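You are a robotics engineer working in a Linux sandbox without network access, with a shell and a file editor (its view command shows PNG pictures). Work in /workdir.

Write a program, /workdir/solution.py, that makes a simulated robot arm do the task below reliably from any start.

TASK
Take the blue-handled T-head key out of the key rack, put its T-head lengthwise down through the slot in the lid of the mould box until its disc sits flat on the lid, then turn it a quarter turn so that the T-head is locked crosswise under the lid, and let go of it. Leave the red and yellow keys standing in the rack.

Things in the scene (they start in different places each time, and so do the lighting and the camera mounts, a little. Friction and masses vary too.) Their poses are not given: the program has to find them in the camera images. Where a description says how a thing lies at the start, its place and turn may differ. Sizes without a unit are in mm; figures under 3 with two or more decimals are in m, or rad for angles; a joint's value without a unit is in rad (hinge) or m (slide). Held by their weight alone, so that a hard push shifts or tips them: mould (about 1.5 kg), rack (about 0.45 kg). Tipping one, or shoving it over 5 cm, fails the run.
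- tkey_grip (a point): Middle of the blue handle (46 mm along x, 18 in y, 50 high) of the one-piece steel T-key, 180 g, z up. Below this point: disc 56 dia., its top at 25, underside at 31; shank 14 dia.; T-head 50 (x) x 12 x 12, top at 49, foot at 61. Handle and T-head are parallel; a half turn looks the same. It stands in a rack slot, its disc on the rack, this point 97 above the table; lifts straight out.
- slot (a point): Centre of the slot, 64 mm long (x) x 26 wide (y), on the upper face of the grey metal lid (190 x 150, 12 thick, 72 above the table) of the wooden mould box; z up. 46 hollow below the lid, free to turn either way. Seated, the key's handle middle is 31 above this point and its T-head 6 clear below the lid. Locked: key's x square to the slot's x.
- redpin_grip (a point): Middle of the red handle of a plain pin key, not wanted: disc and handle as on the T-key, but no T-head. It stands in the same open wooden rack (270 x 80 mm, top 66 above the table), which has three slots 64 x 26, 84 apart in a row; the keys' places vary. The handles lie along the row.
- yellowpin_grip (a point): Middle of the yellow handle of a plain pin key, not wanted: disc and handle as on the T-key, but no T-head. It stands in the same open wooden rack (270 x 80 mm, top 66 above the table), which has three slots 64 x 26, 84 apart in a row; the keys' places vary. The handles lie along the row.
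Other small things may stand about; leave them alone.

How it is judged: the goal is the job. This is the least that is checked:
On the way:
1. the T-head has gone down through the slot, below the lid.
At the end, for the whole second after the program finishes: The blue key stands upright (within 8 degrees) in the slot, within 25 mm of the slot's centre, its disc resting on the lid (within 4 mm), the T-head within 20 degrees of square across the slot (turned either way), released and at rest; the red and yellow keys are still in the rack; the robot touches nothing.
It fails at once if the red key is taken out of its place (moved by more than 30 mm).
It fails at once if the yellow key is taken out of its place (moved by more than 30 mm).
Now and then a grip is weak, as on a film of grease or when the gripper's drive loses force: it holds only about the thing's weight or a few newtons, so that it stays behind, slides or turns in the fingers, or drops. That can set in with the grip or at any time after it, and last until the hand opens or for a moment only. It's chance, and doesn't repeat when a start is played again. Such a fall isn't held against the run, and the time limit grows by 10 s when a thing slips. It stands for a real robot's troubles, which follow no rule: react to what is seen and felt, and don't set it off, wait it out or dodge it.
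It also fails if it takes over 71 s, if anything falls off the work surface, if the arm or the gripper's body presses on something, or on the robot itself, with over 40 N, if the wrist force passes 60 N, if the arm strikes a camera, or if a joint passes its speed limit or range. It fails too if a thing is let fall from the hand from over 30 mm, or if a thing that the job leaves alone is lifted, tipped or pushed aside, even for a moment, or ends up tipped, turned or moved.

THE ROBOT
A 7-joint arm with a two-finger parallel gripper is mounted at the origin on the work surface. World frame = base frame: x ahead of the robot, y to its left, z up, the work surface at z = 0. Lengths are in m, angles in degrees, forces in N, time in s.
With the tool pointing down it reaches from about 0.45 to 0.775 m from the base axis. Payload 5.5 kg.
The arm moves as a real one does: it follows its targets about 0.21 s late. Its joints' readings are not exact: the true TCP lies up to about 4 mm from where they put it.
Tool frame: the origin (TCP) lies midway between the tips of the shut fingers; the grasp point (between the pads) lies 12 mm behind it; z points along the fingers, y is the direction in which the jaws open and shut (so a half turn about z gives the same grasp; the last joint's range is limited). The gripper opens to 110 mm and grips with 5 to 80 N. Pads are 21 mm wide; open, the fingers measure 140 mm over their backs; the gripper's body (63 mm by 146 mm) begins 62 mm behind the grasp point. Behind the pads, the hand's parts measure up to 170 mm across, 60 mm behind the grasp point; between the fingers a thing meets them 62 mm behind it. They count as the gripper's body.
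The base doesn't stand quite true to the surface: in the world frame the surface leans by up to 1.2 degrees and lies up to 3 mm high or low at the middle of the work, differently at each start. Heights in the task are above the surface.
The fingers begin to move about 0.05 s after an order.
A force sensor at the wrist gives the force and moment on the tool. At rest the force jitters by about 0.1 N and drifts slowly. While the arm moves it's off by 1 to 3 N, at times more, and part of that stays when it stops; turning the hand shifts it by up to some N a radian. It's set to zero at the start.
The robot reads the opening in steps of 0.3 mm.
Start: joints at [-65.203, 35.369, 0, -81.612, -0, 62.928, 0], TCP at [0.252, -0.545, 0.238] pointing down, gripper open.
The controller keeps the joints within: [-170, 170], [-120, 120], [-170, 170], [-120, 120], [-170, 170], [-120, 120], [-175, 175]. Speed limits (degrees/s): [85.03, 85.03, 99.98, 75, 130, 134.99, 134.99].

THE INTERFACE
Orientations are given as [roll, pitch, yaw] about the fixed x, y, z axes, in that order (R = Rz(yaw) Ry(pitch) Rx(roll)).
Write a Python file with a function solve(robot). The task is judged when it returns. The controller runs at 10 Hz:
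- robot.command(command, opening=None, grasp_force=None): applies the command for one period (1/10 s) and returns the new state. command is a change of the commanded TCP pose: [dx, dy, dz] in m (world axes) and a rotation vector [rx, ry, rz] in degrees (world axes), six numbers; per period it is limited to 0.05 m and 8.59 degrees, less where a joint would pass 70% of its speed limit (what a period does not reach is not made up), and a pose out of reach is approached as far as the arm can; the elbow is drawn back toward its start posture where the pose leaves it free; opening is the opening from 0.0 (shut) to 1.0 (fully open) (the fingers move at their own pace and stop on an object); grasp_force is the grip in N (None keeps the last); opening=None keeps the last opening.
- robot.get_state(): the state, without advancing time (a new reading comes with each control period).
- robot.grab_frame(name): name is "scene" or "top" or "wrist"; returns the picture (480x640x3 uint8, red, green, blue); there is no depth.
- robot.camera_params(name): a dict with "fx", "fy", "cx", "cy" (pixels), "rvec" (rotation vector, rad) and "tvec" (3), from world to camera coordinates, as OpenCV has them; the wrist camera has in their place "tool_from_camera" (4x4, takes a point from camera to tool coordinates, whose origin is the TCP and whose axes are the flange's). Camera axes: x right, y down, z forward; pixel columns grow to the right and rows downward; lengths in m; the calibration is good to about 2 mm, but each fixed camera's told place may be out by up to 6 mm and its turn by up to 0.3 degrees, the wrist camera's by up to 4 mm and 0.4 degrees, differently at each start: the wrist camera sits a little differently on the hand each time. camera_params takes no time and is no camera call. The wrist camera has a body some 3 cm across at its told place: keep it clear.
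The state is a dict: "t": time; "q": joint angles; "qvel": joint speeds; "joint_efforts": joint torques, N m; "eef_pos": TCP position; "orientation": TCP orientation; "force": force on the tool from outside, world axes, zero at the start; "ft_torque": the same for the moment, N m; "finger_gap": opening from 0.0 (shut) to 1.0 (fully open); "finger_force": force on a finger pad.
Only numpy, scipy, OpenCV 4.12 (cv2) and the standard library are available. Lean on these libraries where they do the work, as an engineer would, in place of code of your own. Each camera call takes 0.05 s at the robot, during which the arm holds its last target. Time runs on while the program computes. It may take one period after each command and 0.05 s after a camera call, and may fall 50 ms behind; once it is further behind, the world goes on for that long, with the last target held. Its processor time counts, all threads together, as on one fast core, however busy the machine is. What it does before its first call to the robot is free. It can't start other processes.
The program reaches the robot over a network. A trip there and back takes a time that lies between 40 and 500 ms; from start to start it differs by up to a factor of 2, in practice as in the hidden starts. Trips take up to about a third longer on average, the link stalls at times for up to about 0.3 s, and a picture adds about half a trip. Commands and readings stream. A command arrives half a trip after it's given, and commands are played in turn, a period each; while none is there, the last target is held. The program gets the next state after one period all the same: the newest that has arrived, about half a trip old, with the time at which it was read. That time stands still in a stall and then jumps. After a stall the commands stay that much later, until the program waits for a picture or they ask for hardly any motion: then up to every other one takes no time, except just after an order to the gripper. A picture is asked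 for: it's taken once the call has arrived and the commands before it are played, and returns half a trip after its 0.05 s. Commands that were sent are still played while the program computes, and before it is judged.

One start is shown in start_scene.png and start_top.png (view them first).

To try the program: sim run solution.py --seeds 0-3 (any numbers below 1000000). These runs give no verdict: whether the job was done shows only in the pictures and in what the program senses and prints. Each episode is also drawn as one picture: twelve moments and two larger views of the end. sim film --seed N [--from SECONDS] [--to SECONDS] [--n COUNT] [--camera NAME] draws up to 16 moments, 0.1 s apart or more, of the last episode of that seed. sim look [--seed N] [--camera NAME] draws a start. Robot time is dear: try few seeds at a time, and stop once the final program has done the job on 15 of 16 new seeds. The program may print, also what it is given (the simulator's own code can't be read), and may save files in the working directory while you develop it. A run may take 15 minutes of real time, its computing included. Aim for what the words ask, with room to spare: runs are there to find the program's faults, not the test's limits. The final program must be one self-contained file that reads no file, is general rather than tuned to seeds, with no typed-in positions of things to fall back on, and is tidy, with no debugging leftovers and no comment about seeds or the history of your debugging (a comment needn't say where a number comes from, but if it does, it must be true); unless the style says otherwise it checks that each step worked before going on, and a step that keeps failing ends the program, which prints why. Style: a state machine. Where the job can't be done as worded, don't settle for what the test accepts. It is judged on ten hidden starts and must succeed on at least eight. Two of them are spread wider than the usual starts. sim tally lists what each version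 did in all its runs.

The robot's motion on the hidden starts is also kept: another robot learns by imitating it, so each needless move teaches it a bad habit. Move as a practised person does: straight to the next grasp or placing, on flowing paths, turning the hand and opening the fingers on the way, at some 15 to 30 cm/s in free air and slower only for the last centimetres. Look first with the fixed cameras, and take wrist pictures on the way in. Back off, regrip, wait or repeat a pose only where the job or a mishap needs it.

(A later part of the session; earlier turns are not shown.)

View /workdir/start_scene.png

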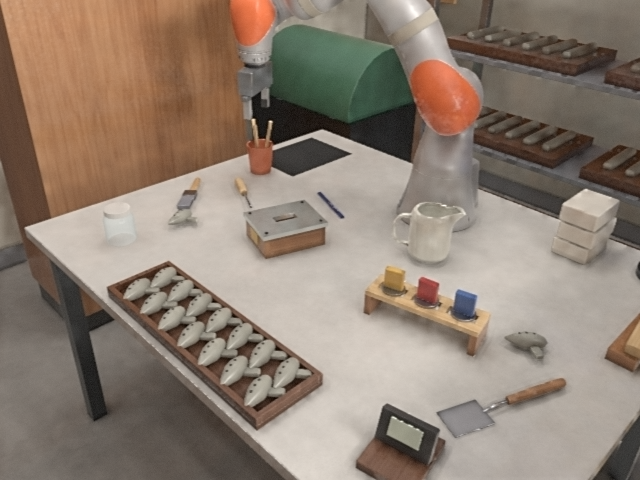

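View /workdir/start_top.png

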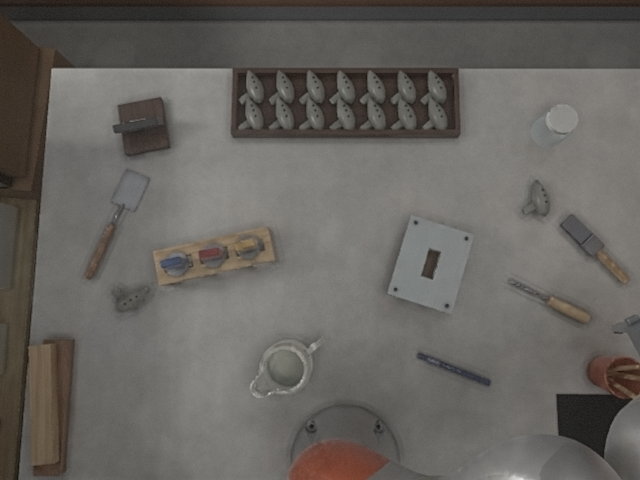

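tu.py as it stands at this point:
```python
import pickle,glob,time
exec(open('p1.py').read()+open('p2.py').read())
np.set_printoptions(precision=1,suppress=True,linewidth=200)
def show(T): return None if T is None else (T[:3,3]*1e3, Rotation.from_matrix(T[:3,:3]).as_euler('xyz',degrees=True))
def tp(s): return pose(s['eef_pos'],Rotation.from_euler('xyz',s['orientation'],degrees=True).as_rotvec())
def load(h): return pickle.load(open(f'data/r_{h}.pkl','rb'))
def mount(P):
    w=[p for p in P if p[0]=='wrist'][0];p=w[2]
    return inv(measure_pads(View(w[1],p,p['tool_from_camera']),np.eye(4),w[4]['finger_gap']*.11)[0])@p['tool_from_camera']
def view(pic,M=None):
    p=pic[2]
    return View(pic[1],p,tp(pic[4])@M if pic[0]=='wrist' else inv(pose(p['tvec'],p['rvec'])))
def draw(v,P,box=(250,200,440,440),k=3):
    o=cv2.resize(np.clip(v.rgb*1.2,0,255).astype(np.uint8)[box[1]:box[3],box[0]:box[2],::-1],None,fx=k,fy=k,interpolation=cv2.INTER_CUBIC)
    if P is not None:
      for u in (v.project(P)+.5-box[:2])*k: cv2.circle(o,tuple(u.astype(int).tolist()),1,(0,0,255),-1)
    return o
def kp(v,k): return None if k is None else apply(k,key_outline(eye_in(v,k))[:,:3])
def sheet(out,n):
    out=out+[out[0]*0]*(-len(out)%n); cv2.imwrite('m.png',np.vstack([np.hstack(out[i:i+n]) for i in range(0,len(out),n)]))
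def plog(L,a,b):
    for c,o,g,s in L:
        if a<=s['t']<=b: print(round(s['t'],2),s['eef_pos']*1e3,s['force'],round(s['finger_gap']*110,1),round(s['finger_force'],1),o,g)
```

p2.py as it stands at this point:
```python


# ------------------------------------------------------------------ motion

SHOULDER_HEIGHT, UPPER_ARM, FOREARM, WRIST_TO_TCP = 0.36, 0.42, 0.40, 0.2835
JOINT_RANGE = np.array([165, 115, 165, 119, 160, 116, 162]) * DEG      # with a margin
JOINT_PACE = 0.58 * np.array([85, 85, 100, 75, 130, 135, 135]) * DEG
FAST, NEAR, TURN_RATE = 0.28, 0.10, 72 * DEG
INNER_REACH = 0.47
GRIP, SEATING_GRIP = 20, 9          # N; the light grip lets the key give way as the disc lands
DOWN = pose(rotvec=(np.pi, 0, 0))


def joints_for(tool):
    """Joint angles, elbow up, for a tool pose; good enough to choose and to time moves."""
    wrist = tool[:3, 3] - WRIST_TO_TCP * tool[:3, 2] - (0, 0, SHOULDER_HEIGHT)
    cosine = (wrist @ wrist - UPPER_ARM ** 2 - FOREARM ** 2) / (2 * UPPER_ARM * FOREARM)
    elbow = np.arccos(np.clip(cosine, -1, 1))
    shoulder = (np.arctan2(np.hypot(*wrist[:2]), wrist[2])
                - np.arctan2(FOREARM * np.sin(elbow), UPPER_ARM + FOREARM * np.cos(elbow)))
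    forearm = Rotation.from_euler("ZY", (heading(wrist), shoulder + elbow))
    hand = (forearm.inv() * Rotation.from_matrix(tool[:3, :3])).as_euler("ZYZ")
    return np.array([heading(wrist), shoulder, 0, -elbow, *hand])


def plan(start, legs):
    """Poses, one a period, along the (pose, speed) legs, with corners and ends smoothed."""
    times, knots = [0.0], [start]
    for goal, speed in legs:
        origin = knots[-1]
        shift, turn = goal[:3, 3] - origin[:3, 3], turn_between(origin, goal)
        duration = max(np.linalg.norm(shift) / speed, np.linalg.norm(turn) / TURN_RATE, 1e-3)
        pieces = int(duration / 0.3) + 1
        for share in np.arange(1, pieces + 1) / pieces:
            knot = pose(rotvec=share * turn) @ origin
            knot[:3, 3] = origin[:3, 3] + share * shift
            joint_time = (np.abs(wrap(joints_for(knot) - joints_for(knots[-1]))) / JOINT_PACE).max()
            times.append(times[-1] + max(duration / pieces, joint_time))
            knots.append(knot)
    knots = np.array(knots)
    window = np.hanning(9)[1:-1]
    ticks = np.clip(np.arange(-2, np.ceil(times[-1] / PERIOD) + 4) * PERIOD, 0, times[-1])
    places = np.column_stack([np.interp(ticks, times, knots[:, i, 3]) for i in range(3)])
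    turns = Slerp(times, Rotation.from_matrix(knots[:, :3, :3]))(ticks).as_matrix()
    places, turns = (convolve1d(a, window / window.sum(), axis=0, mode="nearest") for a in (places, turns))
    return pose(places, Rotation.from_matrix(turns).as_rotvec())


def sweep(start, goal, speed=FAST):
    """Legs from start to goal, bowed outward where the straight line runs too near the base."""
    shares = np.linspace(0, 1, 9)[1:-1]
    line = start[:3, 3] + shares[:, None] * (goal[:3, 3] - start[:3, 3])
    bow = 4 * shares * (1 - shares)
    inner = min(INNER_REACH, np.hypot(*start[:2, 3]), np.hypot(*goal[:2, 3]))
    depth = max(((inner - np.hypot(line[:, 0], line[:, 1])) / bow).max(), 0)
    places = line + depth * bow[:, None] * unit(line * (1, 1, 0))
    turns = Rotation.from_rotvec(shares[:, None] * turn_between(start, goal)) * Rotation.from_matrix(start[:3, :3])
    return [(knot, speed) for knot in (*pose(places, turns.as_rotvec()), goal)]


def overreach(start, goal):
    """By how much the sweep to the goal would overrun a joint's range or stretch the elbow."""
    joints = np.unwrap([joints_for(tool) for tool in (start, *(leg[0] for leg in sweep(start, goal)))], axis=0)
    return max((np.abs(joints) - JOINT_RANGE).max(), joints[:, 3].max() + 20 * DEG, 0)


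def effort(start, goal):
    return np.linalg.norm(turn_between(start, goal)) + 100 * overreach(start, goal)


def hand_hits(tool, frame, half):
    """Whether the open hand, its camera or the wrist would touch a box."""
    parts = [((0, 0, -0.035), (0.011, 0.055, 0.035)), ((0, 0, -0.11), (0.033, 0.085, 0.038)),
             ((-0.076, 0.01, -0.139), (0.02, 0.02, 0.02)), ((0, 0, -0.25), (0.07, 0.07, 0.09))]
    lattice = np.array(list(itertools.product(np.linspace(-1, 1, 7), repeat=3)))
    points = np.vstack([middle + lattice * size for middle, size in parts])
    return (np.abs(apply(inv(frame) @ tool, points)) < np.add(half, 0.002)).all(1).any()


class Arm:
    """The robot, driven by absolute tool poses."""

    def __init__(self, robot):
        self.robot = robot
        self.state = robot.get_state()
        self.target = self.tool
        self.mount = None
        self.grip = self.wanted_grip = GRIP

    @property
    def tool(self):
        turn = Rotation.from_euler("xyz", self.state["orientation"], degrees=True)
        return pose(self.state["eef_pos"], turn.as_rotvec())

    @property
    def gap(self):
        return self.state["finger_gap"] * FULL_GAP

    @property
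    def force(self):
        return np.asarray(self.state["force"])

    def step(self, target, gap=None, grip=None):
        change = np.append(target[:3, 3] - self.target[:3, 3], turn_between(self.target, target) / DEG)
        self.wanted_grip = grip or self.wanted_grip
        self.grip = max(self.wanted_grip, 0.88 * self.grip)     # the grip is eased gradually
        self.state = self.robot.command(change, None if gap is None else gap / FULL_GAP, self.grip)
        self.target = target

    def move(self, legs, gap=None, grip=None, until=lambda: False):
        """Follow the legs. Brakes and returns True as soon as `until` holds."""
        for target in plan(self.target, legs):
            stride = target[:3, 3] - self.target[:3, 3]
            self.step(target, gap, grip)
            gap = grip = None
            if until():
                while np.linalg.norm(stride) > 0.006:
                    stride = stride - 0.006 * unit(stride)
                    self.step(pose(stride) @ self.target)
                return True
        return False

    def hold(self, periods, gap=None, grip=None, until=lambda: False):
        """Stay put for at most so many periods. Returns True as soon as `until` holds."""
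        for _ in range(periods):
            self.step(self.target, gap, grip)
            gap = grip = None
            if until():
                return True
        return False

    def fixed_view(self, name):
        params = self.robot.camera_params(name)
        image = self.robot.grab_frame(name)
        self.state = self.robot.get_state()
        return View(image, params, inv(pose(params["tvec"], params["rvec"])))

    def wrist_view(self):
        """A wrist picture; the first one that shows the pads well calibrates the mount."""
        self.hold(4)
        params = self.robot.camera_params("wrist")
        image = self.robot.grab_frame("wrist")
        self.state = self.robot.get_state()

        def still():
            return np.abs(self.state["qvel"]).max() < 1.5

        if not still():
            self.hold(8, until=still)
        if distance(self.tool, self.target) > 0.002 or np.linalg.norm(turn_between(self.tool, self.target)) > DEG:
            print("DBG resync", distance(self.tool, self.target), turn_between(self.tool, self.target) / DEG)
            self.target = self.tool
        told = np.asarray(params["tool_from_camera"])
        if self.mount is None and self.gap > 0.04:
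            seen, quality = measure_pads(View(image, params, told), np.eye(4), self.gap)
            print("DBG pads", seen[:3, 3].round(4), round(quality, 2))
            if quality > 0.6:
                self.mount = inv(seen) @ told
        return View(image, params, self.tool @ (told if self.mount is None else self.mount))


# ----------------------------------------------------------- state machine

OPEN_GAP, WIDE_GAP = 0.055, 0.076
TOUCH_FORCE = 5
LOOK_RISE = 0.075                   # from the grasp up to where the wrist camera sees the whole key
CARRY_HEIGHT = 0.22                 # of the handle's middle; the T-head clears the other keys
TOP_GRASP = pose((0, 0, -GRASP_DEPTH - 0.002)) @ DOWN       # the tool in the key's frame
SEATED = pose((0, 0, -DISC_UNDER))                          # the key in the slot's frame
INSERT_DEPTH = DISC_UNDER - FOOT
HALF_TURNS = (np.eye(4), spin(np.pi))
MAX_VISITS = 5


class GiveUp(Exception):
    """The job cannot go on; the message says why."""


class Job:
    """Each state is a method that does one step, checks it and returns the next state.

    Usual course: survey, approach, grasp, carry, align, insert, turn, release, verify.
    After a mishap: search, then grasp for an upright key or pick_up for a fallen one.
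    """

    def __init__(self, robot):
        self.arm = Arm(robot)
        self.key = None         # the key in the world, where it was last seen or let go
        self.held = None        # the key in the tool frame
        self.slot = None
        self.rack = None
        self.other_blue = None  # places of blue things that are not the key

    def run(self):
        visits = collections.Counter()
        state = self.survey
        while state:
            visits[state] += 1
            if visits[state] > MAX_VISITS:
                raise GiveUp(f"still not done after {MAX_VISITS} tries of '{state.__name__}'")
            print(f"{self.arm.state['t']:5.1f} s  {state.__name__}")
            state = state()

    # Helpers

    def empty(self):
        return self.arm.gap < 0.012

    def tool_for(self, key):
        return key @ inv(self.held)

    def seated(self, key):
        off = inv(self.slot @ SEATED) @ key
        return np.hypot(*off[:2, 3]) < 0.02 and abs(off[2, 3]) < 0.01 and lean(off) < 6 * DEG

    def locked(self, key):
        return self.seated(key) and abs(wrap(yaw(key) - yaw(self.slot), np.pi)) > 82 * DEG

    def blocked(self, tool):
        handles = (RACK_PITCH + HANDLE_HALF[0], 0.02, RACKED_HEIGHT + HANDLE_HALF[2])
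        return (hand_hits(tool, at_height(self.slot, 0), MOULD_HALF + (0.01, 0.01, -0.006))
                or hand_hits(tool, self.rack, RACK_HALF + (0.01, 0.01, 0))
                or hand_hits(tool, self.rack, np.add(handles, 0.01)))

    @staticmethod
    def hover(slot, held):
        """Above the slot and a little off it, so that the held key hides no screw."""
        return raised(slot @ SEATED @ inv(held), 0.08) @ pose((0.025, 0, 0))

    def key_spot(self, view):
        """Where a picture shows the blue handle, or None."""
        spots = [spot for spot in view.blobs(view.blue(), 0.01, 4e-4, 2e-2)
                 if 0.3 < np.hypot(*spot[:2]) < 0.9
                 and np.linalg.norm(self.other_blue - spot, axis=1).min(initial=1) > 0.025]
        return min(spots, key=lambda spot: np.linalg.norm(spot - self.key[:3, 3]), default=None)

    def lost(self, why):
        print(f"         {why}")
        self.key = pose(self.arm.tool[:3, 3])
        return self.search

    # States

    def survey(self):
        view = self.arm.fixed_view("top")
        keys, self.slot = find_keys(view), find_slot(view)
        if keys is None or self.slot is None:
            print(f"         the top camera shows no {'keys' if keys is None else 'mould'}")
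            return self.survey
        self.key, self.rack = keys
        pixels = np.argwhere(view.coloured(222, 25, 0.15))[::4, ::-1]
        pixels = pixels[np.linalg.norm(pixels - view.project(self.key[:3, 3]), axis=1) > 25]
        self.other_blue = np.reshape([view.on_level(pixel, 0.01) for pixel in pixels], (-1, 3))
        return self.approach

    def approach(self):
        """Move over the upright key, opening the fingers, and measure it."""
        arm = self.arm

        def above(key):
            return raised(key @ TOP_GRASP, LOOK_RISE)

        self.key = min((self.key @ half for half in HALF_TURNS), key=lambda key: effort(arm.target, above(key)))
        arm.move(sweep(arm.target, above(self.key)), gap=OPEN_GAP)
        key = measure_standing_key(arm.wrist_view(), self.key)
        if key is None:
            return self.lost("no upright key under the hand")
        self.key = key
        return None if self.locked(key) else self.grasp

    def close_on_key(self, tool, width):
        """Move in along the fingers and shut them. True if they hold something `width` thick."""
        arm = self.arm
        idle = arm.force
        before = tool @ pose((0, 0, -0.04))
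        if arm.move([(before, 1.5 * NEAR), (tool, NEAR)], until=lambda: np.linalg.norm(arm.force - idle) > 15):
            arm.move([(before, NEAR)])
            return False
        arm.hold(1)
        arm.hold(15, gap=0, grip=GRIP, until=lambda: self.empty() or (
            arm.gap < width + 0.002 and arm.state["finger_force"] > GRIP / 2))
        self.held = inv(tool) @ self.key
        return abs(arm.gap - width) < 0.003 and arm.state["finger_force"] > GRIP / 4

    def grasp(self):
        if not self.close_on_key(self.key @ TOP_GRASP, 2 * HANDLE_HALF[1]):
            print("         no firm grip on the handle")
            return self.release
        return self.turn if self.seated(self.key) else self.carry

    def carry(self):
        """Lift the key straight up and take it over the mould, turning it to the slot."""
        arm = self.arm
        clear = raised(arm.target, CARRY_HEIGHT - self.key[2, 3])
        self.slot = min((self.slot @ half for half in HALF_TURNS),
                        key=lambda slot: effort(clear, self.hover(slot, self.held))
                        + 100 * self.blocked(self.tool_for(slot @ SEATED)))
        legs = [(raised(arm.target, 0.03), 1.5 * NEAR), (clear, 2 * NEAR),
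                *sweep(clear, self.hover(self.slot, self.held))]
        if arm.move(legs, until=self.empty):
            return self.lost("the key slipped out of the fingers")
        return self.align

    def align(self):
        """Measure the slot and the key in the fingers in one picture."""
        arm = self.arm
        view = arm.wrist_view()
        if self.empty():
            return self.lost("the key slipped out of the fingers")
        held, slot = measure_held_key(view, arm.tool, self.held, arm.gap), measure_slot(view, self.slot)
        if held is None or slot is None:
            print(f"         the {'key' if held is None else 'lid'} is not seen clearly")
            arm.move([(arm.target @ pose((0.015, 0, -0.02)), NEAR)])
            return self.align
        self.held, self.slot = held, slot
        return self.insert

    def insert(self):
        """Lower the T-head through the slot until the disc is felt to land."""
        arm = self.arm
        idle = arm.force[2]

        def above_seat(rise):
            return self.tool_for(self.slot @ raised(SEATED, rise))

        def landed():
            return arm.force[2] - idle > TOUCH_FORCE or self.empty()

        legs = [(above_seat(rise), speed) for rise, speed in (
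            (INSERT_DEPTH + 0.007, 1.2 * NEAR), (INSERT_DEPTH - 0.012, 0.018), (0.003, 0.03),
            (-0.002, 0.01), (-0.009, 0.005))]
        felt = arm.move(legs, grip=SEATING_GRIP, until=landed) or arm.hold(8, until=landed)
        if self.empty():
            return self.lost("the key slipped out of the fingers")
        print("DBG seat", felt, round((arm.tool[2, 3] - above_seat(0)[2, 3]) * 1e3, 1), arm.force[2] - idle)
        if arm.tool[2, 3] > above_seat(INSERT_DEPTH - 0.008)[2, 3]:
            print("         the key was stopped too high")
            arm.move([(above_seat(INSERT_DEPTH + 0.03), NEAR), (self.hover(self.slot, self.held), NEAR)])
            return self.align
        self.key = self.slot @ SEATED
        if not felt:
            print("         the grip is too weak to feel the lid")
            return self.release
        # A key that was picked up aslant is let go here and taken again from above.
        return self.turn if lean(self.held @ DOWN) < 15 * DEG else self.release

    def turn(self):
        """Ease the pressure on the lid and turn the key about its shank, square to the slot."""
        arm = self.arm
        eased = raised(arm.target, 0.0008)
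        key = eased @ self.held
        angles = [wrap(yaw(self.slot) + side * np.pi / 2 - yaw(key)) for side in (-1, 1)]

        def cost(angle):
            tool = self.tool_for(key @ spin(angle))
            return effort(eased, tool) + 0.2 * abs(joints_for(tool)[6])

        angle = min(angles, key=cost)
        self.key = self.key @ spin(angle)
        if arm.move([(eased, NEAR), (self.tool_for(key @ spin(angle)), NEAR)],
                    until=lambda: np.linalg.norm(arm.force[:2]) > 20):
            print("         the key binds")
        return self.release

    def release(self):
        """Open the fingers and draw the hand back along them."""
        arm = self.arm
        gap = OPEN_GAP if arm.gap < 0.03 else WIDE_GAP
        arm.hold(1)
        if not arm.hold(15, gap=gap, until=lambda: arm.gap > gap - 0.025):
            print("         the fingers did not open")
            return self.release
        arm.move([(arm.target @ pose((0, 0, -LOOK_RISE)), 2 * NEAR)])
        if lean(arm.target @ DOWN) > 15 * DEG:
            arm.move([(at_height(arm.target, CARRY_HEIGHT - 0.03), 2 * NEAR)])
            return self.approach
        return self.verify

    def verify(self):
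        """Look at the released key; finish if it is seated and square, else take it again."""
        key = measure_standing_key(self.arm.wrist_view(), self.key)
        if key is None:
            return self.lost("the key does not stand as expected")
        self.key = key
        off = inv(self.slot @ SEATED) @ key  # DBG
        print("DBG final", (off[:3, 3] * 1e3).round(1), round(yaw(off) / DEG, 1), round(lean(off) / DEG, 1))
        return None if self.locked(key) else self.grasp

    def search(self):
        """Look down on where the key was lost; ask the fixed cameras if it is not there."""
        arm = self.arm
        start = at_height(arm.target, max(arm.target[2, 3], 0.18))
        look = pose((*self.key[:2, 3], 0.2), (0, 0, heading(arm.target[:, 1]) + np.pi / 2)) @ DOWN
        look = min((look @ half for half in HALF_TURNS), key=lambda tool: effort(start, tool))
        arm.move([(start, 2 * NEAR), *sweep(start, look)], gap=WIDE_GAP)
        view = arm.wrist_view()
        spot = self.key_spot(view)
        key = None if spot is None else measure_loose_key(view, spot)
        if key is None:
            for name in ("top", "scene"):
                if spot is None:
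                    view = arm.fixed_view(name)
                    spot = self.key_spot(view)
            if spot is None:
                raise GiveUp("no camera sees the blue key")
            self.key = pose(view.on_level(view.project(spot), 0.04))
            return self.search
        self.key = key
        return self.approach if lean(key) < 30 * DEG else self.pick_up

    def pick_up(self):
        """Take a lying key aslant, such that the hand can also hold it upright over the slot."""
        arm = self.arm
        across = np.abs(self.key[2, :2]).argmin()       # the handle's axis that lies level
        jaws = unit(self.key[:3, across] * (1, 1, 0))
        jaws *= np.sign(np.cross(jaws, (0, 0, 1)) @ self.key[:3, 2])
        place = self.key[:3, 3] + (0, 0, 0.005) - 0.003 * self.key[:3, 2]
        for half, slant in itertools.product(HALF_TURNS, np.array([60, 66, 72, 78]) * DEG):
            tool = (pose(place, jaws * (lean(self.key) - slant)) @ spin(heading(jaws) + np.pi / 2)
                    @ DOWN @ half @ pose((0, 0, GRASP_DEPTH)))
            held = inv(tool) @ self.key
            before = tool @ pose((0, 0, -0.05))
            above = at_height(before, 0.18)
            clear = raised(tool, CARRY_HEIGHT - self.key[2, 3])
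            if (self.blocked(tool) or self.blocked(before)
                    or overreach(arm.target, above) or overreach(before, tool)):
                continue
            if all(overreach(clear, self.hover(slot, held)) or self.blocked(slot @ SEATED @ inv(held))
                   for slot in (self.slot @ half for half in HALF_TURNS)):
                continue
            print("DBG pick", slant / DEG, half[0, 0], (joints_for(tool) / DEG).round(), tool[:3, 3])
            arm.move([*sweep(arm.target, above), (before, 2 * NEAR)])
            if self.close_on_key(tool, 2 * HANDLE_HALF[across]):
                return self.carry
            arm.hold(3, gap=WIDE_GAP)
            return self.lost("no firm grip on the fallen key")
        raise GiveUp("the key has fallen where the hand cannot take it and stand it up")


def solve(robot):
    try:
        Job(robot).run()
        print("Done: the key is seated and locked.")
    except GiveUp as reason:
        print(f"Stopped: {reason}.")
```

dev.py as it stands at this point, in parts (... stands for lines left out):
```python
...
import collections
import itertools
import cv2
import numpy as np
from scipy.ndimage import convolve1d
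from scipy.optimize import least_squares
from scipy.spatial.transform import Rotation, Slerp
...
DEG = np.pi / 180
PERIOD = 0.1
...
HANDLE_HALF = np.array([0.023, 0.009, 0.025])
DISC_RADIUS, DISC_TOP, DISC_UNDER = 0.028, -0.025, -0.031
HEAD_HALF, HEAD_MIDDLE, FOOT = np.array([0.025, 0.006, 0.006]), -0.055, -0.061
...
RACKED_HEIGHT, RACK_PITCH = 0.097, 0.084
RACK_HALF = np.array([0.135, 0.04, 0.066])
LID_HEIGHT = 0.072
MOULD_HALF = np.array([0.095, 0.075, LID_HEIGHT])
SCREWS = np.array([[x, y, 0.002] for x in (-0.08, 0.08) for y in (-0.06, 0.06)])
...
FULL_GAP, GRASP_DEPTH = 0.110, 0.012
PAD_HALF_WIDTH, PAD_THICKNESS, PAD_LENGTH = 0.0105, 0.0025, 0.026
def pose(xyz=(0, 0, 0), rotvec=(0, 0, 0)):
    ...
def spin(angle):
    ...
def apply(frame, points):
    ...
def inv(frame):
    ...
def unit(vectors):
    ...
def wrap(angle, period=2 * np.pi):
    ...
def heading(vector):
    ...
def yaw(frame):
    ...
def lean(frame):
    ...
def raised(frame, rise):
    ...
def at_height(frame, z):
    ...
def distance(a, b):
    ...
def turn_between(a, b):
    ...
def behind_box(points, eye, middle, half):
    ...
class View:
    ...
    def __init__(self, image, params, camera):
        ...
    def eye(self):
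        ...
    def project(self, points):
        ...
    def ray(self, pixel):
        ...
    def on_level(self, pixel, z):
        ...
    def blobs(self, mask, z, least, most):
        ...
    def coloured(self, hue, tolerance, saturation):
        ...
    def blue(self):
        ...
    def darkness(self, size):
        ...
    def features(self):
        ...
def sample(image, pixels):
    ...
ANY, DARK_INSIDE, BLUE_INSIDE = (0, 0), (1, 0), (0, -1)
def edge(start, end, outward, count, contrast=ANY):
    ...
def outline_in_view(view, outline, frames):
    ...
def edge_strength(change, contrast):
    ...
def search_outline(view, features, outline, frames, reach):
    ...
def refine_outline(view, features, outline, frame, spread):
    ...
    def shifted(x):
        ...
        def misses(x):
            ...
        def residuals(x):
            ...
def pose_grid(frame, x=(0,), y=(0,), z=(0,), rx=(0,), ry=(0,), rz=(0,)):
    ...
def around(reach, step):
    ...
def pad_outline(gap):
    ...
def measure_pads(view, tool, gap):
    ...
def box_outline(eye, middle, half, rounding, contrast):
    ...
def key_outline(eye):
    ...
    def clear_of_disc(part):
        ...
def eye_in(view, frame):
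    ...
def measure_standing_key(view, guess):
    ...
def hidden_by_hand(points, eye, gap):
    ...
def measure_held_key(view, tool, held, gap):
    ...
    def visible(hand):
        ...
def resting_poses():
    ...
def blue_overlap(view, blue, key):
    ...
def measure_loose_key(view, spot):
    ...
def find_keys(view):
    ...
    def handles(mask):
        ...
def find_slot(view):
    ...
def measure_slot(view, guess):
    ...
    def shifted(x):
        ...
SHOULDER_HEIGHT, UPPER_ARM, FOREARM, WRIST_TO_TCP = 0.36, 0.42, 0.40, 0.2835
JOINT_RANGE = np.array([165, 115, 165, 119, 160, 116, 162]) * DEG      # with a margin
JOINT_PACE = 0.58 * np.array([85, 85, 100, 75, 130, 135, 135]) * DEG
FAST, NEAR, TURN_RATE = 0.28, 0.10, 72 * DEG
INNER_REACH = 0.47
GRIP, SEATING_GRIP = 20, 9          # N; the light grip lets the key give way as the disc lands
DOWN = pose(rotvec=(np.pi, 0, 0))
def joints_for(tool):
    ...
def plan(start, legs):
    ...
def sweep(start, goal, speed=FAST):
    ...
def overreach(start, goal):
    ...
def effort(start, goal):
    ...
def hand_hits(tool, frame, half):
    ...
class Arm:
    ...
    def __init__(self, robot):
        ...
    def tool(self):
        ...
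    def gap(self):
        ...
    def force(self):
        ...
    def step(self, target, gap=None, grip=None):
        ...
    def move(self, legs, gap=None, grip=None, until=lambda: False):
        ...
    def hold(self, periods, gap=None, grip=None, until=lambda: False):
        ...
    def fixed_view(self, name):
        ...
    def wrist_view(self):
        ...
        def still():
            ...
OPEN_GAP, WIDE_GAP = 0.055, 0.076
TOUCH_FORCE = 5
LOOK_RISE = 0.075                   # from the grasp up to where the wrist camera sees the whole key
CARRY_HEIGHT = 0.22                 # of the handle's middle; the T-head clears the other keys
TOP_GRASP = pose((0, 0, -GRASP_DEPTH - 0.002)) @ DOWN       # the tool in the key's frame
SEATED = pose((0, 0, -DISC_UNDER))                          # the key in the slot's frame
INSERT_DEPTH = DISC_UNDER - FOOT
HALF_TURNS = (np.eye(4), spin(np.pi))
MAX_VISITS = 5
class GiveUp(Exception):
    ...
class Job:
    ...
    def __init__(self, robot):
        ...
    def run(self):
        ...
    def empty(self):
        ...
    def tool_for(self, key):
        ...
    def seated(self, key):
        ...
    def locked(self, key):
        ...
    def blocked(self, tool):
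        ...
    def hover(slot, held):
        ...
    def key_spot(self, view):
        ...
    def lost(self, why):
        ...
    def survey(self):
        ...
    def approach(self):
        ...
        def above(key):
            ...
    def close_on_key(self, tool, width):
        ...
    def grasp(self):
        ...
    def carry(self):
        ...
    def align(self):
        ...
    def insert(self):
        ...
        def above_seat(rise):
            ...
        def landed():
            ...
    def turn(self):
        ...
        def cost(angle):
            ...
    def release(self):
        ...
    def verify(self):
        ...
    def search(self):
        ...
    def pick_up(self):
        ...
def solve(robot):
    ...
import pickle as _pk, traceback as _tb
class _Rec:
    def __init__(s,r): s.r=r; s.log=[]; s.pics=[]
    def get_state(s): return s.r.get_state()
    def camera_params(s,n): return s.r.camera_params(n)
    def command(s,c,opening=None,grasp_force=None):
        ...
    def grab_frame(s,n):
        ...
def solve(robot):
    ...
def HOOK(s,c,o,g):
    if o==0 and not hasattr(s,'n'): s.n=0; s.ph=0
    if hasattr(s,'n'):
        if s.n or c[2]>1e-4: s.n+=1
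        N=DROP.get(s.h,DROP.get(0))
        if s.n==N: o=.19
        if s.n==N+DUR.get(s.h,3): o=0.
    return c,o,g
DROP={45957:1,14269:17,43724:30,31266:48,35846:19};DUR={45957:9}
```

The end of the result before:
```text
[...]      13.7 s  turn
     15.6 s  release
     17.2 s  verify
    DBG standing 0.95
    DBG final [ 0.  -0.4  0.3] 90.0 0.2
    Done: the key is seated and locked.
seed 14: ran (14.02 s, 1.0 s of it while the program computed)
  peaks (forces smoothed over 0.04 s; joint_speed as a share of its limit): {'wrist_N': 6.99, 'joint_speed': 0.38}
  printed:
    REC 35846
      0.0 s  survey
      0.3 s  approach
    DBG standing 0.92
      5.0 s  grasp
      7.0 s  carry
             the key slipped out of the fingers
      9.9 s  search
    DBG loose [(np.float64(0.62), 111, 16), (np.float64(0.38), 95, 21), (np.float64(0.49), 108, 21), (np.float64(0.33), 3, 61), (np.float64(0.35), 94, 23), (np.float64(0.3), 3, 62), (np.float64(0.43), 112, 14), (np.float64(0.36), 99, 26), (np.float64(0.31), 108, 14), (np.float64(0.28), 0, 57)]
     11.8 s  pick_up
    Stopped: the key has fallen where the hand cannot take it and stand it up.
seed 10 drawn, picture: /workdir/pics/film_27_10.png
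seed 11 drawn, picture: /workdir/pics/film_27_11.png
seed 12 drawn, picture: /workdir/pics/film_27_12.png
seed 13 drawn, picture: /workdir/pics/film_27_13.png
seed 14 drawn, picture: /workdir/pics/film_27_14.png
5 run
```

```bash
cd /workdir; cat > t5.py <<'E'
import tu
from tu import *
tu.print=lambda *a:None
out=[]
for h in(14269,43724,35846):
    L,P=load(h);M=mount(P);j=Job.__new__(Job);v0=view(P[0]);j.key,j.rack=find_keys(v0);j.slot=find_slot(v0);j.other_blue=np.zeros((0,3))
    v=view(P[-1],M);T=tp(P[-1][4]);j.key=T;j.key=k=measure_loose_key(v,j.key_spot(v));print(h,show(k),k[:3,2],show(j.rack),show(j.slot),joints_for(T)/DEG,P[-1][4]['q'])
    out.append(draw(v,kp(v,k),(0,0,640,480),1))
    across=np.abs(k[2,:2]).argmin();jaws=unit(k[:3,across]*(1,1,0));jaws*=np.sign(np.cross(jaws,(0,0,1))@k[:3,2]);place=k[:3,3]+(0,0,.005)
    for half,slant in itertools.product(HALF_TURNS,np.array([60,78])*DEG):
        tool=pose(place,jaws*(lean(k)-slant))@spin(heading(jaws)+np.pi/2)@DOWN@half@pose((0,0,GRASP_DEPTH));held=inv(tool)@k
        clear=raised(tool,CARRY_HEIGHT-k[2,3])
        print(round(half[0,0]),round(slant/DEG),j.blocked(tool),joints_for(tool)/DEG,round(overreach(T,at_height(tool,.18))/DEG))
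        for hh in HALF_TURNS:
            s=j.slot@hh;print('     ',j.blocked(s@SEATED@inv(held)),joints_for(j.hover(s,held))/DEG,round(overreach(clear,j.hover(s,held))/DEG))
sheet(out,3)
E
python3 t5.py
```

View /workdir/m.png

```text
14269 (array([463.9, 100.8,  21.4]), array([179.8,  83.2, -82.4])) [-0.1  1.  -0.1] (array([409.8, 275.6,   0. ]), array([ 0. ,  0. , 73.8])) (array([ 582.5, -272.4,   72. ]), array([  0. ,   0. , 142.4])) [  12.7   23.2    0.  -107.9   -0.    49.    67.5] [   8.9   23.2    4.6 -107.9   -2.4   49.    69.6]
1 60 True [  30.7   54.4    0.  -100.1  -44.8   51.5  -30.5] 0
      False [ -28.6   94.1    0.    -0.    13.7  144.8 -164.2] 29
      False [ -17.2   41.1    0.  -120.8 -153.8   43.3  170.9] 9
1 78 True [  22.5   47.9    0.  -105.7  -32.2   35.8  -47.4] 0
      False [ -28.8   99.1    0.    -0.    22.8  157.2 -157. ] 41
      False [ -15.9   53.1    0.  -120.8 -157.7   72.3  177.6] 16
-1 60 True [  30.7   54.4    0.  -100.1  -44.8   51.5  149.5] 0
      False [-28.3  91.3   0.   -0.   15.1 147.4  17.5] 31
      False [ -18.3   36.2    0.  -117.7 -150.9   36.1  -14.3] 184
-1 78 True [  22.5   47.9    0.  -105.7  -32.2   35.8  132.6] 0
      False [-28.7  96.1   0.   -0.   26.1 159.8  26.6] 44
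      False [ -16.5   45.7    0.  -121.6 -157.3   66.2   -5. ] 193
43724 (array([ 459.5, -155.8,   97.4]), array([175.7,  83.8, 140.7])) [ 0.8 -0.6 -0.1] (array([578.8,  76.9,   0. ]), array([ 0. ,  0. , 84.4])) (array([ 416.8, -126.2,   72. ]), array([  0. ,   0. , 154.1])) [ -16.7   17.8    0.  -115.9   -0.    46.3    9.4] [ -22.8   17.9    7.1 -115.9   -3.    46.3   12.1]
1 60 False [-22.8  56.    0.  -77.1   7.3  82.5   9. ] 0
      False [ -20.3   63.3    0.   -65.7    5.6  110.7 -175. ] 23
      False [  -4.2   38.     0.  -151.7 -159.6   69.1 -176. ] 33
1 78 False [-21.1  45.1   0.  -92.6   5.   60.   10.8] 0
      False [ -20.5   74.3    0.   -56.1    7.2  127.3 -174.4] 24
      False [  -1.3   61.3    0.  -148.5 -154.6  105.  -167.4] 32
-1 60 False [ -22.8   56.     0.   -77.1    7.3   82.5 -171. ] 8
      False [-20.1  56.5   0.  -72.5   5.8 110.7   5.2] 8
      False [  -6.8   25.7    0.  -149.7 -159.4   55.6   -1.8] 31
-1 78 False [ -21.1   45.1    0.   -92.6    5.    60.  -169.2] 6
      False [-20.4  68.    0.  -61.4   7.4 128.3   5.9] 12
      False [  -2.7   48.1    0.  -151.4 -156.8   95.9    7.8] 32
35846 (array([587.6, -46.7,  16.4]), array([111. ,   2.4,  39.1])) [ 0.6 -0.7 -0.4] (array([498.9, 273.6,   0. ]), array([  0. ,   0. , -91.7])) (array([ 485.7, -294.8,   72. ]), array([   0. ,    0. , -151.1])) [-14.5  29.5   0.  -97.8  -0.   52.7 124.2] [-10.2  29.6  -5.7 -97.8   3.5  52.8 121.4]
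1 60 False [-16.3  82.8   0.  -40.6  26.7 100.8  28.9] 0
      False [ -39.8   83.     0.   -23.8   22.1  129.5 -156.4] 14
      False [ -12.3   39.7    0.  -126.3 -125.5   51.1  165.8] 7
1 78 False [-13.3  69.6   0.  -60.5  19.8  77.9  28.5] 0
      False [ -40.2  100.1    0.    -0.    40.7  151.  -139.9] 35
      False [  -9.7   53.     0.  -125.1 -130.3   76.8  177.6] 16
-1 60 False [ -16.3   82.8    0.   -40.6   26.7  100.8 -151.1] 51
      False [-39.2  73.2   0.  -37.6  21.5 125.6  22.3] 176
      False [ -15.    33.7    0.  -124.3 -122.5   45.9  -22.4] 5
-1 78 False [ -13.3   69.6    0.   -60.5   19.8   77.9 -151.5] 51
      False [-40.   92.8   0.   -8.4  39.8 150.1  39. ] 159
      False [ -10.9   44.9    0.  -126.5 -130.1   72.4   -7.6] 8
```

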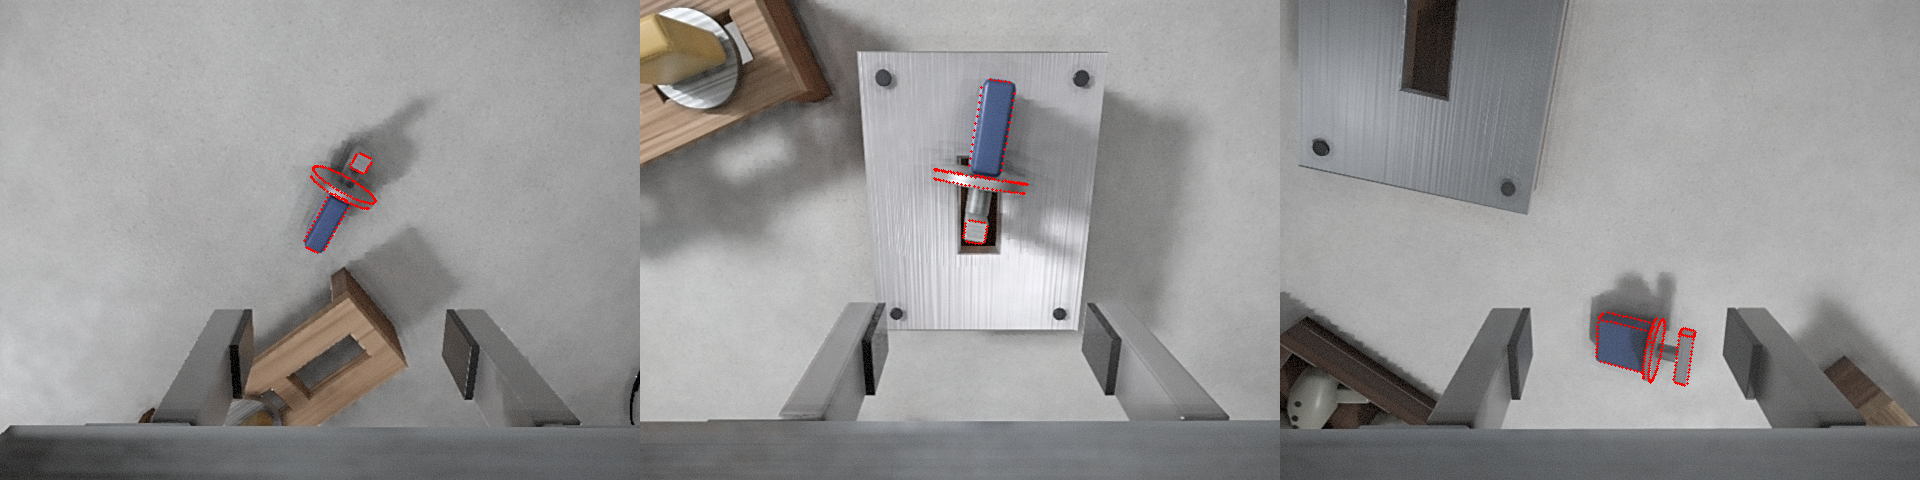

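```bash
cd /workdir; python3 - <<'E'
s=open('p2.py').read()
def rep(a,b):
    global s
    assert a in s,a
    s=s.replace(a,b)
rep('''"""By how much the sweep to the goal would overrun a joint's range or stretch the elbow."""''','''"""By how much the sweep would overrun a joint's range, or straighten elbow or wrist."""''')
rep("joints[:, 3].max() + 20 * DEG, 0)","15 * DEG - np.abs(joints[:, [3, 5]]).min(), 0)")
rep('''    @staticmethod
    def hover(slot, held):''','''    def hover(self, slot):''')
rep("raised(slot @ SEATED @ inv(held), 0.08)","raised(self.tool_for(slot @ SEATED), 0.08)")
rep('''self.hover(slot, self.held))
                        + 100 * self.blocked(self.tool_for(slot @ SEATED)))''','''self.hover(slot)))''')
rep("self.hover(self.slot, self.held)","self.hover(self.slot)")
rep('''        # A key that was picked up aslant is let go here and taken again from above.
        return self.turn if lean(self.held @ DOWN) < 15 * DEG else self.release''','''        return self.turn''')
rep('''        arm.move([(arm.target @ pose((0, 0, -LOOK_RISE)), 2 * NEAR)])
        if lean(arm.target @ DOWN) > 15 * DEG:
            arm.move([(at_height(arm.target, CARRY_HEIGHT - 0.03), 2 * NEAR)])
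            return self.approach
        return self.verify''','''        arm.move([(raised(arm.target, LOOK_RISE), 2 * NEAR)])
        return self.verify if lean(arm.target @ DOWN) < 10 * DEG else self.approach''')
rep("Open the fingers and draw the hand back along them.","Open the fingers and lift the hand clear.")
rep("pick_up for a fallen one","pick_up and stand_up for a fallen one")
rep("        self.rack = None\n","        self.rack = None\n        self.perch = None       # where on the lid a fallen key is to be stood up\n")
a=s.index("    def pick_up");b=s.index("def solve")
s=s[:a]+'''    def pick_up(self):
        """Take a lying key with the hand slanted towards the handle's end."""
        arm = self.arm
        across = np.abs(self.key[2, :2]).argmin()       # the handle's axis that lies level
        jaws = unit(self.key[:3, across] * (1, 1, 0))
        jaws *= np.sign(np.cross(jaws, (0, 0, 1)) @ self.key[:3, 2])
        place = self.key[:3, 3] + (0, 0, 0.004)
        for slant, half in itertools.product(np.array([42, 32, 22, 14, 6]) * DEG, HALF_TURNS):
            tool = (pose(place, slant * jaws) @ spin(heading(jaws) + np.pi / 2)
                    @ DOWN @ half @ pose((0, 0, GRASP_DEPTH)))
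            before = tool @ pose((0, 0, -0.05))
            above = at_height(before, SEARCH_HEIGHT)
            if (lean(self.key) - slant > 93 * DEG or self.blocked(tool) or self.blocked(before)
                    or overreach(arm.target, above) or overreach(before, tool)):
                continue
            self.perch = self.find_perch(tool)
            if self.perch is None:
                continue
            print("DBG pick", slant / DEG, half[0, 0], (joints_for(tool) / DEG).round(), tool[:3, 3])
            if self.close_on_key(tool, 2 * HANDLE_HALF[across], [*sweep(arm.target, above), (before, 2 * NEAR)]):
                return self.stand_up
            arm.hold(3, gap=WIDE_GAP)
            return self.lost("no firm grip on the fallen key")
        raise GiveUp("the key has fallen where the hand cannot take it and stand it up")

    def stand_up(self):
        """Set the key upright on its T-head on the lid, to take it again from above."""
        arm = self.arm
        clear = raised(arm.target, CARRY_HEIGHT - self.key[2, 3])
        down = self.tool_for(self.perch)
        legs = [(clear, 1.5 * NEAR), *sweep(clear, self.tool_for(at_height(self.perch, CARRY_HEIGHT))),
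                (raised(down, 0.018), NEAR)]
        if arm.move(legs, until=self.empty) or arm.hold(8, until=self.empty):
            return self.lost("the key slipped out of the fingers")
        arm.resync()
        felt = self.lower([(raised(down, 0.018), NEAR), (raised(down, -0.018), 0.005)])
        print("DBG stand", felt, arm.tool[:3, 3] - down[:3, 3], arm.state["q"])
        self.key = self.perch
        if not felt:
            print("         the lid was not felt")
        return self.release


'''+s[b:]
a=s.index("    def close_on_key");b=s.index("    def grasp")
s=s[:a]+s[b:]
rep("    def lost(self, why)",'''    def find_perch(self, grasp):
        """The handiest upright pose on the lid for a lying key taken so, or None."""
        from_key = inv(self.key) @ grasp
        clear = raised(grasp, CARRY_HEIGHT - self.key[2, 3])
        options = []
        for (x, y), angle in itertools.product(PERCHES, np.arange(0, 360, 30) * DEG):
            perch = self.slot @ pose((x, y, -FOOT), (0, 0, angle))
            down, above = perch @ from_key, at_height(perch, CARRY_HEIGHT) @ from_key
            wrist = down[:3, 3] - WRIST_TO_TCP * down[:3, 2]
            if np.hypot(*wrist[:2]) > INNER_REACH and not (
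                    self.blocked(down) or overreach(clear, above) or overreach(above, down)):
                options.append((effort(clear, above), perch))
        return min(options, key=lambda option: option[0])[1] if options else None

    def close_on_key(self, tool, width, lead_in=()):
        """Move in along the fingers and shut them. True if they hold something `width` thick."""
        arm = self.arm
        idle = arm.force
        if arm.move([*lead_in, (tool @ pose((0, 0, -0.04)), 1.5 * NEAR), (tool, NEAR)],
                    until=lambda: np.linalg.norm(arm.force - idle) > BUMP_FORCE):
            arm.move([(raised(arm.tool, 0.01), FAST)])
            return False
        arm.hold(1)
        arm.hold(15, gap=0, grip=GRIP, until=lambda: self.empty() or (
            arm.gap < width + 0.002 and arm.state["finger_force"] > GRIP / 2))
        self.held = inv(tool) @ self.key
        return abs(arm.gap - width) < 0.003 and arm.state["finger_force"] > GRIP / 4

    def lower(self, legs):
        """Follow the legs with a light grip until the key lands. True if that was felt."""
        arm = self.arm
        idle = arm.force[2]

        def ended():
            return arm.force[2] - idle > TOUCH_FORCE or self.empty()

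        stopped = arm.move(legs, grip=SEATING_GRIP, until=ended) or arm.hold(8, until=ended)
        return stopped and not self.empty()

    def lost(self, why)''')
rep('''        idle = arm.force[2]

        def above_seat''','''
        def above_seat''')
rep('''        def landed():
            return arm.force[2] - idle > TOUCH_FORCE or self.empty()

''','')
rep("felt = arm.move(legs, grip=SEATING_GRIP, until=landed) or arm.hold(8, until=landed)","felt = self.lower(legs)")
rep(", arm.force[2] - idle)\n        if arm.tool",")\n        if arm.tool")
rep("the grip is too weak to feel the lid","the lid was not felt")
rep("TOUCH_FORCE = 5\n","TOUCH_FORCE, BUMP_FORCE = 5, 18     # N\n")
rep("arm.force[:2]) > 20","arm.force[:2]) > BUMP_FORCE")
rep("TOP_GRASP = ","SEARCH_HEIGHT = 0.19                # of the TCP\nPERCHES = ((0, -0.044), (0, 0.044), (-0.062, 0), (0.062, 0))  # bare places on the lid\nTOP_GRASP = ")
rep("max(arm.target[2, 3], 0.18)","max(arm.target[2, 3], SEARCH_HEIGHT)");rep("self.key[:2, 3], 0.2)","self.key[:2, 3], SEARCH_HEIGHT)")
a=s.index("        if distance(self.tool, self.target) > 0.002");b=s.index("        told =")
blk=s[a:b];s=s[:a]+"        self.resync()\n"+s[b:]
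rep("    def fixed_view",'''    def resync(self):
        """At rest: adopt the measured pose if the controller did not reach the target."""
'''+blk+"\n    def fixed_view")
open('p2.py','w').write(s)
E
(cat p1.py p2.py rec.py hook.py; echo "DROP={45957:1,14269:17,43724:30,31266:48,35846:19};DUR={45957:9}") > dev.py; sim run dev.py --seeds 11,12,14 | grep -vE "DBG (pads|screws|loose)"
```

```text
seed 11: ran (52.66 s, 4.56 s of it while the program computed)
  peaks (forces smoothed over 0.04 s; joint_speed as a share of its limit): {'wrist_N': 15.92, 'joint_speed': 0.68}
  printed:
    REC 14269
      0.0 s  survey
      0.3 s  approach
    DBG standing 0.97
      4.7 s  grasp
      6.7 s  carry
             the key slipped out of the fingers
      9.4 s  search
     11.2 s  search
     14.7 s  approach
    DBG standing 0.34
             no upright key under the hand
     18.3 s  search
     20.1 s  search
     22.1 s  pick_up
    DBG pick 42.0 1.0 [  8.  71.   0. -62.  -2.  89.  -2.] [0.49458009 0.05955881 0.01254733]
     26.5 s  stand_up
    DBG stand True [ 5.42252251e-05 -1.13713729e-05 -1.44140246e-02] [ -84.5417204    80.48835843   62.33857193 -101.09937107   19.37656706
        9.14299009 -109.254598  ]
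     39.4 s  release
     40.9 s  approach
    DBG standing 0.45
             no upright key under the hand
     44.0 s  search
     45.7 s  pick_up
    DBG pick 42.0 1.0 [ -9.  68.   0. -56. -36.  82. -46.] [ 0.59330415 -0.2575407   0.08420698]
             no firm grip on the fallen key
    Stopped: still not done after 5 tries of 'search'.
seed 12: ran (44.93 s, 1.2 s of it while the program computed)
  peaks (forces smoothed over 0.04 s; joint_speed as a share of its limit): {'wrist_N': 19.19, 'joint_speed': 0.58}
  printed:
    REC 43724
      0.0 s  survey
      0.4 s  approach
    DBG standing 0.95
      4.6 s  grasp
      6.8 s  carry
      9.3 s  align
    DBG held 0.88 [-0.3  0.3  0. ] [-0. -0.  0.]
      0.46 -0.01]
     10.2 s  insert
             the key slipped out of the fingers
     11.1 s  search
     13.1 s  pick_up
    DBG pick 42.0 1.0 [-23.  60.   0. -72.   8.  90.   9.] [ 0.45350116 -0.15178731  0.09283999]
     17.2 s  stand_up
    DBG stand True [-0.00015824 -0.00016098  0.00205698] [ 25.90379739  52.39355279 -19.91814734 -96.13742829 -28.18983537
      70.68838794 144.02331164]
     26.1 s  release
     27.7 s  approach
    DBG standing 0.89
     30.1 s  grasp
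     32.3 s  carry
     34.7 s  align
    DBG held 0.86 [-1.4  0.2 -0. ] [ 0. -0.  0.]
    DBG held 0.87 [-1.8  0.3 -1.8] [-0. -0.  0.]
    DBG held 0.8 [-1.8  0.3 -1.4] [0. 0. 0.]
     -0.15  0.01]
     35.6 s  insert
    DBG seat True -0.6
     39.0 s  turn
     40.8 s  release
     42.5 s  verify
    DBG standing 0.84
    DBG final [ 0.4 -1.   1.7] 90.3 0.4
    Done: the key is seated and locked.
seed 14: ran (43.67 s, 0.83 s of it while the program computed)
  peaks (forces smoothed over 0.04 s; joint_speed as a share of its limit): {'wrist_N': 19.86, 'joint_speed': 0.63}
  printed:
    REC 35846
      0.0 s  survey
      0.3 s  approach
    DBG standing 0.88
      5.0 s  grasp
      7.0 s  carry
             the key slipped out of the fingers
      9.9 s  search
     11.8 s  pick_up
    DBG pick 32.0 1.0 [ -6.  73.   0. -51.  10.  86.  16.] [ 0.59125641 -0.0154955   0.01061258]
     16.4 s  stand_up
    DBG stand True [5.94793158e-05 1.24307893e-05 1.10871316e-02] [ -91.05703787   75.16840959   45.18049949  -91.58813421   46.23631251
       50.45683411 -139.86453968]
     24.8 s  release
     26.2 s  approach
    DBG standing 0.9
     29.4 s  grasp
     31.3 s  carry
     33.7 s  align
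    DBG held 0.73 [ 0.3 -0.  -0.1] [-0.  0.  0.]
    DBG held 0.75 [ 0.2  0.  -0.4] [-0.  0.  0.]
    DBG held 0.82 [-0.2  0.1 -1.3] [-0.1  0.1  0. ]
      0.04 -0.02]
     34.7 s  insert
    DBG seat True -0.3
     37.8 s  turn
     39.7 s  release
     41.1 s  verify
    DBG standing 0.84
    DBG final [-0.2 -0.   0.7] -90.8 0.5
    Done: the key is seated and locked.
seed 11 drawn, picture: /workdir/pics/film_30_11.png
seed 12 drawn, picture: /workdir/pics/film_30_12.png
seed 14 drawn, picture: /workdir/pics/film_30_14.png
3 run
```

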